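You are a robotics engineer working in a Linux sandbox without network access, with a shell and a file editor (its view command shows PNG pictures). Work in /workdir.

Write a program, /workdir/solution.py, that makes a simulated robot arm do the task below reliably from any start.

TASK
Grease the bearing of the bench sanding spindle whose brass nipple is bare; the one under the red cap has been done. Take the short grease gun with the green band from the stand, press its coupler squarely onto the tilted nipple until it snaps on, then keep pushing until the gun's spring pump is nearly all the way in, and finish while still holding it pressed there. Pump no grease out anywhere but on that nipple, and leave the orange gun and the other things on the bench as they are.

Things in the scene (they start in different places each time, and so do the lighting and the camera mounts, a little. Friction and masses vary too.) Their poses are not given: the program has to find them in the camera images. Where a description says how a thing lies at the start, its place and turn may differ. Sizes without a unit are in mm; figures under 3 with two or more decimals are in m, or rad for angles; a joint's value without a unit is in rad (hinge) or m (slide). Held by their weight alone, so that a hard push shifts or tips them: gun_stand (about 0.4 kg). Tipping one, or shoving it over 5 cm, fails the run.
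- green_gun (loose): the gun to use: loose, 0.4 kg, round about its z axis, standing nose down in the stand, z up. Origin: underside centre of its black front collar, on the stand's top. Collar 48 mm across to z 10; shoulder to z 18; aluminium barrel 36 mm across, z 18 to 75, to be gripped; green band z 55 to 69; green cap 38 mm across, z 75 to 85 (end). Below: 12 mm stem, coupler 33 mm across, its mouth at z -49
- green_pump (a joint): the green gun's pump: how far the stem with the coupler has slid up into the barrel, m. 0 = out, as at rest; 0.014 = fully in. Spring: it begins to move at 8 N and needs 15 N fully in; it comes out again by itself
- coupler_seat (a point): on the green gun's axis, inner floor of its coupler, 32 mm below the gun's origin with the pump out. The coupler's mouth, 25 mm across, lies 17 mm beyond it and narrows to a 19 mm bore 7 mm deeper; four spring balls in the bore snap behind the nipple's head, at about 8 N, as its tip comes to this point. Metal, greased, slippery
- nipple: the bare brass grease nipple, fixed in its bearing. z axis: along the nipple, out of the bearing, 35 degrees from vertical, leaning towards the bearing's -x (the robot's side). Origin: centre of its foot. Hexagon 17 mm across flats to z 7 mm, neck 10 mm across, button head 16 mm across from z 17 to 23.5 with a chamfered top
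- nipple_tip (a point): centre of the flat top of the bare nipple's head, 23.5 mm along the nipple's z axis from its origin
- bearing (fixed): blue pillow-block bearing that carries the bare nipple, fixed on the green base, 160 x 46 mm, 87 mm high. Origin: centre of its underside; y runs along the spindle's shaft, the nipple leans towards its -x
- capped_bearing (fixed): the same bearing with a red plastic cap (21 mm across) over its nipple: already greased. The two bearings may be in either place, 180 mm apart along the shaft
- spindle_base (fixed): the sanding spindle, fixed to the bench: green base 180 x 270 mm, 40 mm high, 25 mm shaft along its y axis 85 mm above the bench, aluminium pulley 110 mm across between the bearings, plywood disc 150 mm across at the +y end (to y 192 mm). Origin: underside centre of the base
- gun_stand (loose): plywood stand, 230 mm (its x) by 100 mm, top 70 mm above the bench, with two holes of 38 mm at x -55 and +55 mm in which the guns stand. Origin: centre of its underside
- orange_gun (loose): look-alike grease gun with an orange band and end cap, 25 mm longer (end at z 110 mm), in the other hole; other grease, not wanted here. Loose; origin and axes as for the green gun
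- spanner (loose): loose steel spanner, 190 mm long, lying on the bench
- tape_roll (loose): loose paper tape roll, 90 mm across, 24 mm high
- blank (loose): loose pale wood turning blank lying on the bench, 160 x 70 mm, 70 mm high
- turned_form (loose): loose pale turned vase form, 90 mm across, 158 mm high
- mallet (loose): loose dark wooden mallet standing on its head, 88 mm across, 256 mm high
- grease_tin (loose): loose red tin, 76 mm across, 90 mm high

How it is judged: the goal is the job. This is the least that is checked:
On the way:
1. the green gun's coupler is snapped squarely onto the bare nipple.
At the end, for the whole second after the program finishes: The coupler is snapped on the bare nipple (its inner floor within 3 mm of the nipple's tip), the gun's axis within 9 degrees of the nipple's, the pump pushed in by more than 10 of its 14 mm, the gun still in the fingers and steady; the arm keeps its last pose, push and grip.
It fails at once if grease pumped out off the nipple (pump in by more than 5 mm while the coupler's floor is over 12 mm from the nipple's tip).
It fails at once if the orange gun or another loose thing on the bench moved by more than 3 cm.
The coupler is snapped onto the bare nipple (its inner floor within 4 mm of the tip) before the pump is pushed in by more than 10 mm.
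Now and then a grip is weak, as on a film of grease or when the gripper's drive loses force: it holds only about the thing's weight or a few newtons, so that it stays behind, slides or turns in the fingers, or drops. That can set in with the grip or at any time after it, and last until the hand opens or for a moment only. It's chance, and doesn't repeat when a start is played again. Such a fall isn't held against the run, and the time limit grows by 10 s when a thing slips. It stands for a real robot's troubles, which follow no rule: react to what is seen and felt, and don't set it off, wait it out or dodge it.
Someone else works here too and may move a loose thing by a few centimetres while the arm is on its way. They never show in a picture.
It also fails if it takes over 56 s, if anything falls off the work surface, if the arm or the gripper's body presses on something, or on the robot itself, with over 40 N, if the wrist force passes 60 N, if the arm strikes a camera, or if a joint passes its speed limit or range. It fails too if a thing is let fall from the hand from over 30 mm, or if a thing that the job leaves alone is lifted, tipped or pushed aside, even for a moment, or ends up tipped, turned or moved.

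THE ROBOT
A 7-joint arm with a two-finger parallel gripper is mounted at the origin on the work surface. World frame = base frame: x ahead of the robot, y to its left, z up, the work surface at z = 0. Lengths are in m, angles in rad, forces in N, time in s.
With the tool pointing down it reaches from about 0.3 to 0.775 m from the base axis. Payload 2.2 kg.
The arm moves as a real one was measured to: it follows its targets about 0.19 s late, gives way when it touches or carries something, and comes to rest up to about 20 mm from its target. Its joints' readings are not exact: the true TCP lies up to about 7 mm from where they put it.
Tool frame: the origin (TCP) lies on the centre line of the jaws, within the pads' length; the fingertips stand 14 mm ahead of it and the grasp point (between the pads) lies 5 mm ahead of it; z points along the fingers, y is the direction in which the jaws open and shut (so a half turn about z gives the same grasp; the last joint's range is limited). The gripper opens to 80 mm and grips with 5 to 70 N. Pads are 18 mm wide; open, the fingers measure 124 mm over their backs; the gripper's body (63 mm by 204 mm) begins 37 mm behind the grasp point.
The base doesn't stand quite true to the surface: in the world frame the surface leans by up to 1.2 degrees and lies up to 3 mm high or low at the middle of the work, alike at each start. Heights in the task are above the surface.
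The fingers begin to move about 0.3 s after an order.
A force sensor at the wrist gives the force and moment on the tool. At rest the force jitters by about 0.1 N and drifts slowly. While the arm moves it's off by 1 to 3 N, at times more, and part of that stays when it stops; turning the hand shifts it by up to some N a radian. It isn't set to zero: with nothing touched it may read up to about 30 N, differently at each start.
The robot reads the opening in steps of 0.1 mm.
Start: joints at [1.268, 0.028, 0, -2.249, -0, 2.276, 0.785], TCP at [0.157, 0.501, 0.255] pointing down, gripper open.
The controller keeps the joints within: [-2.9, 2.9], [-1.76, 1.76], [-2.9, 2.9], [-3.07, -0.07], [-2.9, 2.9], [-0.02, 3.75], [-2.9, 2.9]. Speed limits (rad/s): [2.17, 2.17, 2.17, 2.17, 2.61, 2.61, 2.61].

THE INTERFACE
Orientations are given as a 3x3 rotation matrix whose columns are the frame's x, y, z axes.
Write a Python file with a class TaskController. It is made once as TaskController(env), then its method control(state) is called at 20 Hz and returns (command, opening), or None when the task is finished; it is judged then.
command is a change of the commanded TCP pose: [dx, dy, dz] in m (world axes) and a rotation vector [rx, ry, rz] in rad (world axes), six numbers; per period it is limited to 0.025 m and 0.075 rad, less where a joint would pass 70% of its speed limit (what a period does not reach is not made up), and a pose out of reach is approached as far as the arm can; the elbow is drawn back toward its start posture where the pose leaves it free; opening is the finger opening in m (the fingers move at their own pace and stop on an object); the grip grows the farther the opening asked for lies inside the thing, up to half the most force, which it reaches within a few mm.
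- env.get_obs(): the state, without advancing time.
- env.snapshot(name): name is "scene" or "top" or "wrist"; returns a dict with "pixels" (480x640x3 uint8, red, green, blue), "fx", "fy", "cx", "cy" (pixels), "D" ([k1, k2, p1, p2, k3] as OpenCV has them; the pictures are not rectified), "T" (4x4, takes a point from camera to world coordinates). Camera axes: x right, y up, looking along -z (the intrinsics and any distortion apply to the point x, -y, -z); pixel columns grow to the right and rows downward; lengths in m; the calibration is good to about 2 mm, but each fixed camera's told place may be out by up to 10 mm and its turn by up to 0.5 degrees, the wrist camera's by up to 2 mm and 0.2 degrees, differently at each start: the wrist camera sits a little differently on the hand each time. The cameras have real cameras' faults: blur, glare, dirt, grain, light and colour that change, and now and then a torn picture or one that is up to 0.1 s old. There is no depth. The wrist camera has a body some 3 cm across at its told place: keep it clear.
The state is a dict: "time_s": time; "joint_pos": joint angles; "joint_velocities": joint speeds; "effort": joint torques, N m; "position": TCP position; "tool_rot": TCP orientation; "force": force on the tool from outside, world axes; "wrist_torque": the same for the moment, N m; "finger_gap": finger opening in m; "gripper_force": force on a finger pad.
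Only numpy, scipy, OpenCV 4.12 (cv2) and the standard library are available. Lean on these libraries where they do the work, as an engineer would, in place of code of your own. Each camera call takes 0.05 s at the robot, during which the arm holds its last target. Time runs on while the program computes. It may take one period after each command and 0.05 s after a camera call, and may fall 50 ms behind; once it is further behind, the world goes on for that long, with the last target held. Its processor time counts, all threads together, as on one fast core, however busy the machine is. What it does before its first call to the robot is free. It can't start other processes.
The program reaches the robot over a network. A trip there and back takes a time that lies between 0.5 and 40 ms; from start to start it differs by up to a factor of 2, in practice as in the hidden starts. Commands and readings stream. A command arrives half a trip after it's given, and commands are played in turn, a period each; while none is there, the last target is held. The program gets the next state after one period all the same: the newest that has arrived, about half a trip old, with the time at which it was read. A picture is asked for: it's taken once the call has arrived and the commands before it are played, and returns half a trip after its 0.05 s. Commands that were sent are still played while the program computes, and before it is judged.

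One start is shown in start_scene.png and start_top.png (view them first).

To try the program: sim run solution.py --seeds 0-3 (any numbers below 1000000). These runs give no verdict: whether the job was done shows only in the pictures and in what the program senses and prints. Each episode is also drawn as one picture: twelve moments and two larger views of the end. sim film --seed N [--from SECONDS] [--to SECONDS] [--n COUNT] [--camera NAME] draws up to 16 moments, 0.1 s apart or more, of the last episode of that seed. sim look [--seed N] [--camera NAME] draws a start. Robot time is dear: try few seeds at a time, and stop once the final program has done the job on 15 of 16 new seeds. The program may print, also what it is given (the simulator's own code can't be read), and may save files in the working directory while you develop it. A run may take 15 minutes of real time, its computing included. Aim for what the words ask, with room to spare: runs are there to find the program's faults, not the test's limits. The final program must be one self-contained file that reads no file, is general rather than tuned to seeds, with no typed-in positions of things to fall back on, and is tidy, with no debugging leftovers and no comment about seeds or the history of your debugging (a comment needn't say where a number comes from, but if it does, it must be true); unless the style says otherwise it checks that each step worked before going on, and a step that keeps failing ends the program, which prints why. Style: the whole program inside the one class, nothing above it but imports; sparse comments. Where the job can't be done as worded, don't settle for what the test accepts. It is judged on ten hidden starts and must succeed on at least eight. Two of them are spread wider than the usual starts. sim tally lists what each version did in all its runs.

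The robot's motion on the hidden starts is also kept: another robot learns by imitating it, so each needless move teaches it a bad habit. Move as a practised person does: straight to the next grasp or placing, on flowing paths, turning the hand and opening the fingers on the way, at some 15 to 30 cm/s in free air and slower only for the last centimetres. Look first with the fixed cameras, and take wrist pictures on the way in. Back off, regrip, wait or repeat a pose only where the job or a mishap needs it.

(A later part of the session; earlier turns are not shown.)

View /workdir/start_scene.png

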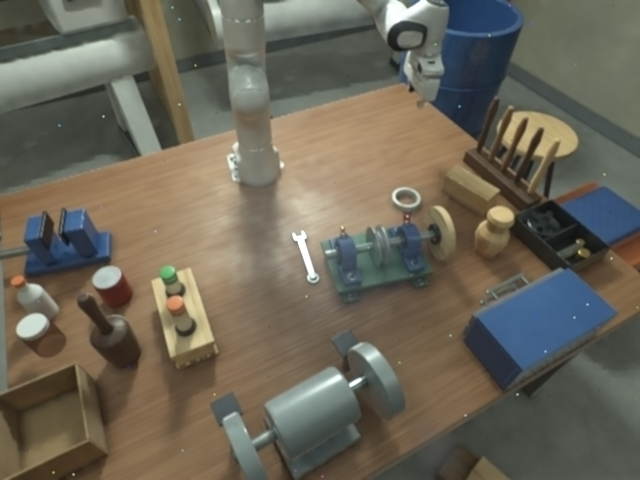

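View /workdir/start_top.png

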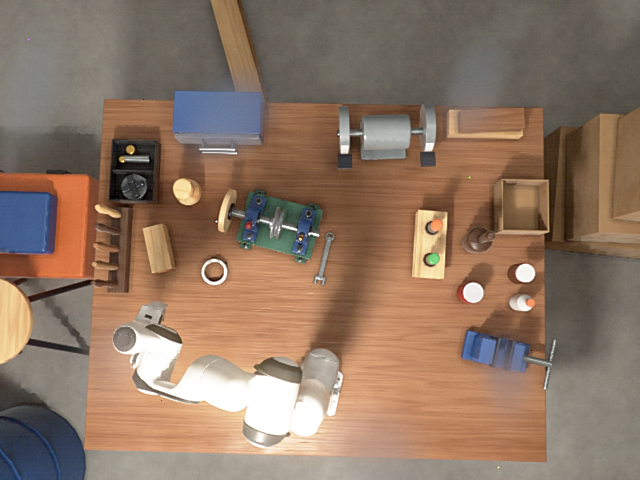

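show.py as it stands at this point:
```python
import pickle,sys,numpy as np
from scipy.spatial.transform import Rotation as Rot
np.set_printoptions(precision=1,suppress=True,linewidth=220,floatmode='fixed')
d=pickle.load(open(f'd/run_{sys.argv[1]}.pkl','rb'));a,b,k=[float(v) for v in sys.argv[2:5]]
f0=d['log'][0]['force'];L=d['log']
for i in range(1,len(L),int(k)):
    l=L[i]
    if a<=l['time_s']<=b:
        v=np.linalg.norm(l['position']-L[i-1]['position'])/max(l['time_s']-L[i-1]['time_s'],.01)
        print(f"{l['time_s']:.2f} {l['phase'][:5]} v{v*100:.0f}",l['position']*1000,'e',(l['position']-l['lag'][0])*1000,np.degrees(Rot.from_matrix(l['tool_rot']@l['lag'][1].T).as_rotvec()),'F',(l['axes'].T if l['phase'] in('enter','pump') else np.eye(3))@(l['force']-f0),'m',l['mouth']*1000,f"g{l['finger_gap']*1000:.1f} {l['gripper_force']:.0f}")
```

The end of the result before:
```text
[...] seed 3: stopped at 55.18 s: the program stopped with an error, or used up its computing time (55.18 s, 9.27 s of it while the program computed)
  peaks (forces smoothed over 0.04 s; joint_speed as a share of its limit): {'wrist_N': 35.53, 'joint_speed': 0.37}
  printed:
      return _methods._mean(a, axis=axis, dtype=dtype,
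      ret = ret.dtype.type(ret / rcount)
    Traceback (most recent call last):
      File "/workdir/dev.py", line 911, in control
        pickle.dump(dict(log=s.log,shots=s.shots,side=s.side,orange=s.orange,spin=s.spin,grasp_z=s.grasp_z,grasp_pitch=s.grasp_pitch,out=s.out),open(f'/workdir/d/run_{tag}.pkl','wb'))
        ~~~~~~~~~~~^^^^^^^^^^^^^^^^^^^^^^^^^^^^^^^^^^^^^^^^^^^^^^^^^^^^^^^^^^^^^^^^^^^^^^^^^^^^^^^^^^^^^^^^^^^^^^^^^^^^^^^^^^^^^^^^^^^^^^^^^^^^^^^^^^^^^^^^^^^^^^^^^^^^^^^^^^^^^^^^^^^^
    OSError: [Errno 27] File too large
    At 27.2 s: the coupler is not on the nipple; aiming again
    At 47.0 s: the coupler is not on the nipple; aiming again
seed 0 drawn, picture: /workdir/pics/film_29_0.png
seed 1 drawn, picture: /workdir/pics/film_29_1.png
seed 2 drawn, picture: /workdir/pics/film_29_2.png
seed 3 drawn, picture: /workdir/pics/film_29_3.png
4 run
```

```bash
cd /workdir; rm d/run_0b98b.pkl; sed -i "s/shots=s.shots,/shots=s.shots[:60],/" wrap.txt; python3 viz.py 08c3e 12:h 14:h 18:h 22:h 26:h 30:h 34:h 22:n 23:h 21:d; python3 show.py 08c3e 4 14 3
```

View /workdir/a.png

View /workdir/pics/film_29_3.png

```text
[(0, 'top', 'survey', 0.0), (1, 'scene', 'survey', 0.0), (2, 'wrist', 'survey', 0.0), (3, 'top', 'reach_gun', 3.0), (4, 'scene', 'reach_gun', 3.6), (5, 'wrist', 'reach_gun', 3.8), (6, 'top', 'reach_gun', 4.0), (7, 'wrist', 'reach_gun', 4.1), (8, 'scene', 'reach_gun', 4.3), (9, 'wrist', 'reach_gun', 4.5), (10, 'top', 'reach_gun', 4.6), (11, 'wrist', 'reach_gun', 4.7), (12, 'wrist', 'carry', 7.0), (13, 'scene', 'carry', 7.2), (14, 'wrist', 'carry', 7.8), (15, 'scene', 'carry', 8.8), (16, 'wrist', 'carry', 9.1), (17, 'top', 'carry', 9.3), (18, 'wrist', 'carry', 9.5), (19, 'scene', 'carry', 9.7), (20, 'wrist', 'carry', 9.8), (21, 'top', 'carry', 10.2), (22, 'wrist', 'carry', 10.3), (23, 'scene', 'carry', 10.6), (24, 'wrist', 'carry', 10.7), (25, 'top', 'carry', 11.0), (26, 'wrist', 'enter', 11.7), (27, 'scene', 'enter', 12.3), (28, 'wrist', 'enter',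 12.8), (29, 'wrist', 'pump', 13.2), (30, 'wrist', 'pump', 14.0), (31, 'wrist', 'pump', 14.8), (32, 'wrist', 'pump', 15.6), (33, 'wrist', 'pump', 15.8), (34, 'wrist', 'pump', 16.6), (35, 'wrist', 'pump', 17.2), (36, 'wrist', 'pump', 17.6), (37, 'wrist', 'job', 18.1), (38, 'scene', 'job', 18.1)]
4.03 reach v20 [ 345.7 -184.4  279.9] e [-3.8 14.0  5.9] [ 0.5 -0.3  0.3] F [0.5 0.4 0.8] m [  18.7 -372.8   83.0] g80.0 0
4.30 reach v16 [ 340.0 -240.8  267.8] e [-4.5  1.1 17.7] [-0.6  0.1  0.1] F [ 1.0 -2.2  0.9] m [  22.6 -428.4   65.3] g72.2 0
4.58 reach v19 [ 343.9 -249.9  224.8] e [-0.1 -2.4 15.0] [ 0.7 -0.5 -0.1] F [ 1.7 -0.5 -0.3] m [   3.4 -433.9   26.1] g72.0 0
4.84 reach v10 [ 342.7 -249.3  187.3] e [-1.2 -0.8 11.4] [ 0.3  0.3 -0.3] F [ 1.1 -0.8 -0.2] m [ -19.4 -434.5   -3.6] g72.0 0
4.99 reach v12 [ 343.2 -248.6  171.5] e [-0.7  0.0  7.2] [ 0.4 -0.4 -0.3] F [ 2.0 -0.8  0.2] m [ -27.7 -433.5  -17.0] g72.0 0
5.14 reach v9 [ 342.2 -248.5  155.7] e [-1.8  0.2  1.0] [ 0.1 -0.2 -0.1] F [ 0.0 -1.1 -1.6] m [ -37.7 -434.1  -29.3] g72.0 0
5.29 reach v6 [ 341.9 -248.5  145.1] e [-2.1  0.2 -1.4] [-0.2  0.4 -0.1] F [ 1.5 -1.0 -0.4] m [ -44.2 -434.7  -37.6] g72.0 0
5.44 reach v4 [ 342.2 -248.1  138.0] e [-1.8  0.5 -1.7] [-0.2  0.4  0.1] F [ 1.1 -0.7  0.2] m [ -48.2 -434.3  -43.4] g72.0 0
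5.59 reach v3 [ 342.2 -248.8  133.1] e [-1.9 -0.1 -1.2] [-0.1  0.3  0.2] F [ 0.8 -0.5  0.2] m [ -50.8 -434.8  -47.7] g72.0 0
5.74 grip v2 [ 342.0 -249.5  129.2] e [-2.1 -0.9 -0.7] [-0.1  0.2  0.1] F [ 1.5 -1.0  0.4] m [ -52.9 -435.5  -50.9] g72.0 0
5.89 grip v2 [ 341.8 -249.4  126.0] e [-2.2 -0.8 -1.0] [-0.1  0.3  0.0] F [ 1.3 -1.0  0.2] m [ -54.9 -435.5  -53.4] g72.0 0
6.04 grip v0 [ 341.8 -248.9  125.1] e [-2.3 -0.3 -1.2] [-0.1  0.4  0.0] F [ 1.4 -0.7 -0.0] m [ -55.7 -435.1  -53.9] g72.0 0
6.19 grip v0 [ 342.3 -249.0  125.3] e [-1.7 -0.4 -0.9] [-0.0  0.3  0.0] F [ 1.2 -0.7 -0.1] m [ -55.1 -434.9  -54.1] g61.9 0
6.34 grip v0 [ 342.8 -249.1  125.4] e [-1.2 -0.5 -0.7] [0.0 0.2 0.0] F [ 1.3 -0.7 -0.0] m [ -54.5 -434.8  -54.3] g47.2 0
6.49 carry v0 [ 343.1 -249.1  125.4] e [-0.9 -0.5 -0.7] [0.0 0.2 0.0] F [ 1.4 -1.0 -0.8] m [ -82.1 -433.6  -95.2] g35.4 35
6.64 carry v0 [ 343.2 -249.1  125.4] e [-0.8 -0.6 -1.1] [0.1 0.2 0.0] F [-0.6  0.1  2.0] m [ -82.0 -433.6  -95.3] g35.4 35
6.79 carry v1 [ 343.3 -249.0  125.8] e [-0.7 -0.4 -6.2] [-0.1  0.4 -0.0] F [ 1.0 -0.7 -5.0] m [ -81.9 -433.9  -94.9] g35.4 35
6.94 carry v6 [ 344.5 -248.5  131.7] e [  0.5   0.0 -11.6] [-0.1  0.6 -0.1] F [ 1.1 -0.3 -4.9] m [ -78.1 -433.2  -90.4] g35.4 35
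7.16 carry v10 [ 346.9 -249.8  152.3] e [  2.8  -1.2 -10.5] [0.1 0.2 0.0] F [ 1.7  0.2 -3.0] m [ -63.8 -432.6  -75.8] g35.4 35
7.37 carry v9 [ 345.2 -250.7  169.8] e [  1.4  -2.0 -11.7] [ 0.2  0.1 -0.1] F [ 1.2 -0.6 -4.3] m [ -54.9 -433.6  -60.9] g35.4 35
7.52 carry v14 [ 346.0 -250.4  186.5] e [  2.3  -1.6 -16.7] [ 0.3  0.5 -0.2] F [ 1.1 -0.5 -5.8] m [ -45.3 -433.1  -47.3] g35.4 35
7.67 carry v22 [ 349.4 -250.7  215.5] e [  6.2  -2.2 -14.9] [ 0.4  0.6 -0.2] F [ 0.8 -0.5 -6.0] m [ -25.8 -432.3  -25.6] g35.4 35
7.82 carry v26 [ 350.3 -250.9  252.1] e [  8.7  -3.6 -13.5] [ 0.4  0.5 -0.6] F [ 2.0 -0.1 -5.2] m [  -2.6 -432.5    2.8] g35.4 35
8.03 carry v22 [ 346.2 -243.5  303.0] e [  5.1 -16.8  -8.3] [ 1.0  0.5 -2.0] F [ 0.0 -2.9 -4.2] m [  25.7 -427.7   45.4] g35.4 35
8.18 carry v26 [ 349.3 -216.4  325.2] e [  5.7 -16.5   1.9] [ 0.5  0.4 -1.0] F [ 0.3 -1.4 -2.7] m [  37.4 -402.8   64.8] g35.4 35
8.32 carry v31 [ 352.1 -172.5  332.8] e [  5.2 -10.1   3.9] [-0.1  1.3 -0.3] F [ 1.3 -2.2 -2.8] m [  36.0 -363.0   75.8] g35.4 35
8.47 carry v30 [ 354.1 -127.5  331.7] e [ 4.3 -5.2  1.3] [-0.4  1.3 -0.3] F [ 0.0 -0.5 -3.5] m [  31.1 -321.2   79.5] g35.4 35
8.62 carry v28 [354.1 -84.8 327.8] e [ 1.6 -2.8 -1.6] [ 0.2  0.8 -0.4] F [ 0.8 -1.9 -5.2] m [  24.2 -280.2   81.8] g35.4 35
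8.78 carry v27 [353.2 -44.0 324.4] e [-1.9 -1.9 -2.4] [ 0.6  0.5 -0.6] F [ 2.4 -0.4 -4.4] m [  17.4 -241.3   85.1] g35.4 35
8.99 carry v21 [352.9  10.3 320.2] e [-6.7 -3.3 -1.3] [ 0.7  0.6 -1.2] F [-0.2  0.8 -3.6] m [   8.9 -189.8   90.3] g35.4 35
9.14 carry v21 [355.3  37.8 318.3] e [-8.0 -8.9  0.4] [ 0.9  0.4 -1.4] F [ 0.8 -1.2 -3.5] m [   7.3 -162.3   92.1] g35.4 35
9.42 carry v17 [361.5  91.6 309.8] e [-11.4 -14.6  -1.1] [ 0.5  0.5 -1.0] F [ 0.1 -0.7 -3.8] m [  -0.4 -108.7   91.6] g35.4 35
9.85 carry v5 [377.0 146.0 303.7] e [-11.7 -14.4   2.6] [-0.0  1.0 -0.0] F [ 0.3  0.1 -4.0] m [ -6.3 -51.5  88.0] g35.4 35
10.26 carry v7 [391.4 165.9 294.8] e [-13.8  -5.1  10.8] [-0.4 -0.2 -0.1] F [-1.0  0.6 -3.9] m [ -4.3 -27.4  76.5] g35.4 35
10.68 carry v5 [410.9 170.4 273.8] e [-8.5 -3.0  5.8] [-0.1  0.0 -0.2] F [ 0.4  0.0 -3.2] m [ -3.3 -16.2  49.5] g35.4 35
11.03 carry v3 [423.8 174.1 258.9] e [-5.3 -3.0  1.1] [ 0.3  0.4 -0.2] F [ 0.3 -0.4 -4.6] m [-3.7 -8.0 31.2] g35.4 35
11.24 carry v3 [428.3 176.3 255.5] e [-4.6 -1.3  2.3] [ 0.2  0.2 -0.1] F [-0.2  0.2 -4.3] m [-2.6 -4.3 26.5] g35.4 35
11.39 carry v4 [432.1 177.2 250.8] e [-3.5 -0.4  1.1] [ 0.1  0.0 -0.1] F [-0.1  0.2 -4.4] m [-2.1 -2.2 20.8] g35.4 35
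11.54 enter v4 [435.6 176.5 246.2] e [-2.5 -0.8 -0.2] [ 0.1  0.0 -0.1] F [-2.6 -0.1 -4.1] m [-1.9 -1.8 15.1] g35.4 35
11.69 enter v3 [438.3 175.4 243.0] e [-1.6 -1.4 -0.6] [ 0.1  0.2 -0.1] F [-2.2 -0.3 -3.3] m [-1.5 -1.8 10.8] g35.4 35
12.01 enter v1 [441.3 174.9 239.3] e [-1.7 -0.8  0.4] [ 0.2  0.2 -0.1] F [-2.4 -0.1 -4.1] m [-1.3 -1.2  6.0] g35.4 35
12.16 enter v1 [442.0 175.1 238.5] e [-1.6 -0.3  0.5] [ 0.2  0.1 -0.0] F [-2.5  0.3 -3.7] m [-1.0 -0.7  5.0] g35.4 35
12.31 enter v2 [443.2 174.8 236.5] e [-1.7 -0.2  0.4] [ 0.0 -0.1 -0.0] F [-2.6  0.2 -3.5] m [-0.8 -0.6  2.7] g35.4 35
12.53 enter v2 [445.6 173.5 233.3] e [-1.4 -0.7  0.6] [-0.0  0.0 -0.0] F [-2.6  0.4 -3.6] m [-0.5 -0.9 -1.3] g35.4 35
12.68 enter v2 [447.3 173.1 231.5] e [-0.8 -0.6  0.5] [-0.0  0.0  0.0] F [-2.5  0.0 -3.7] m [-0.2 -0.7 -3.8] g35.4 35
12.98 enter v2 [450.4 172.2 227.0] e [-0.8 -0.3  0.9] [ 0.1 -0.0 -0.1] F [-2.2 -0.1 -3.7] m [-0.1 -0.5 -9.3] g35.4 35
13.13 enter v1 [451.2 172.0 226.1] e [-0.7 -0.2  1.0] [ 0.1  0.0 -0.0] F [-2.2  0.1 -3.3] m [  0.1  -0.3 -10.5] g35.4 35
13.48 pump v1 [453.5 171.2 221.9] e [-1.2 -0.0  1.1] [ 0.0 -0.1 -0.0] F [-3.4 -0.4 -0.2] m [ -0.0  -0.3 -15.3] g35.4 35
13.63 pump v0 [453.5 171.5 221.8] e [-1.8  0.6  2.0] [-0.1 -0.1  0.2] F [-2.7 -0.7 -0.3] m [ -0.1  -0.0 -15.4] g35.4 35
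13.78 pump v1 [454.1 171.8 220.8] e [-2.5  1.3  3.1] [-0.6 -0.1  0.6] F [-2.5 -0.4  0.2] m [ -0.0   0.2 -16.5] g35.4 35
13.93 pump v3 [455.5 171.1 217.8] e [-3.0  1.3  3.0] [-0.9 -0.0  0.4] F [-2.8 -0.1 -3.6] m [ -0.3  -0.5 -19.8] g35.4 35
```

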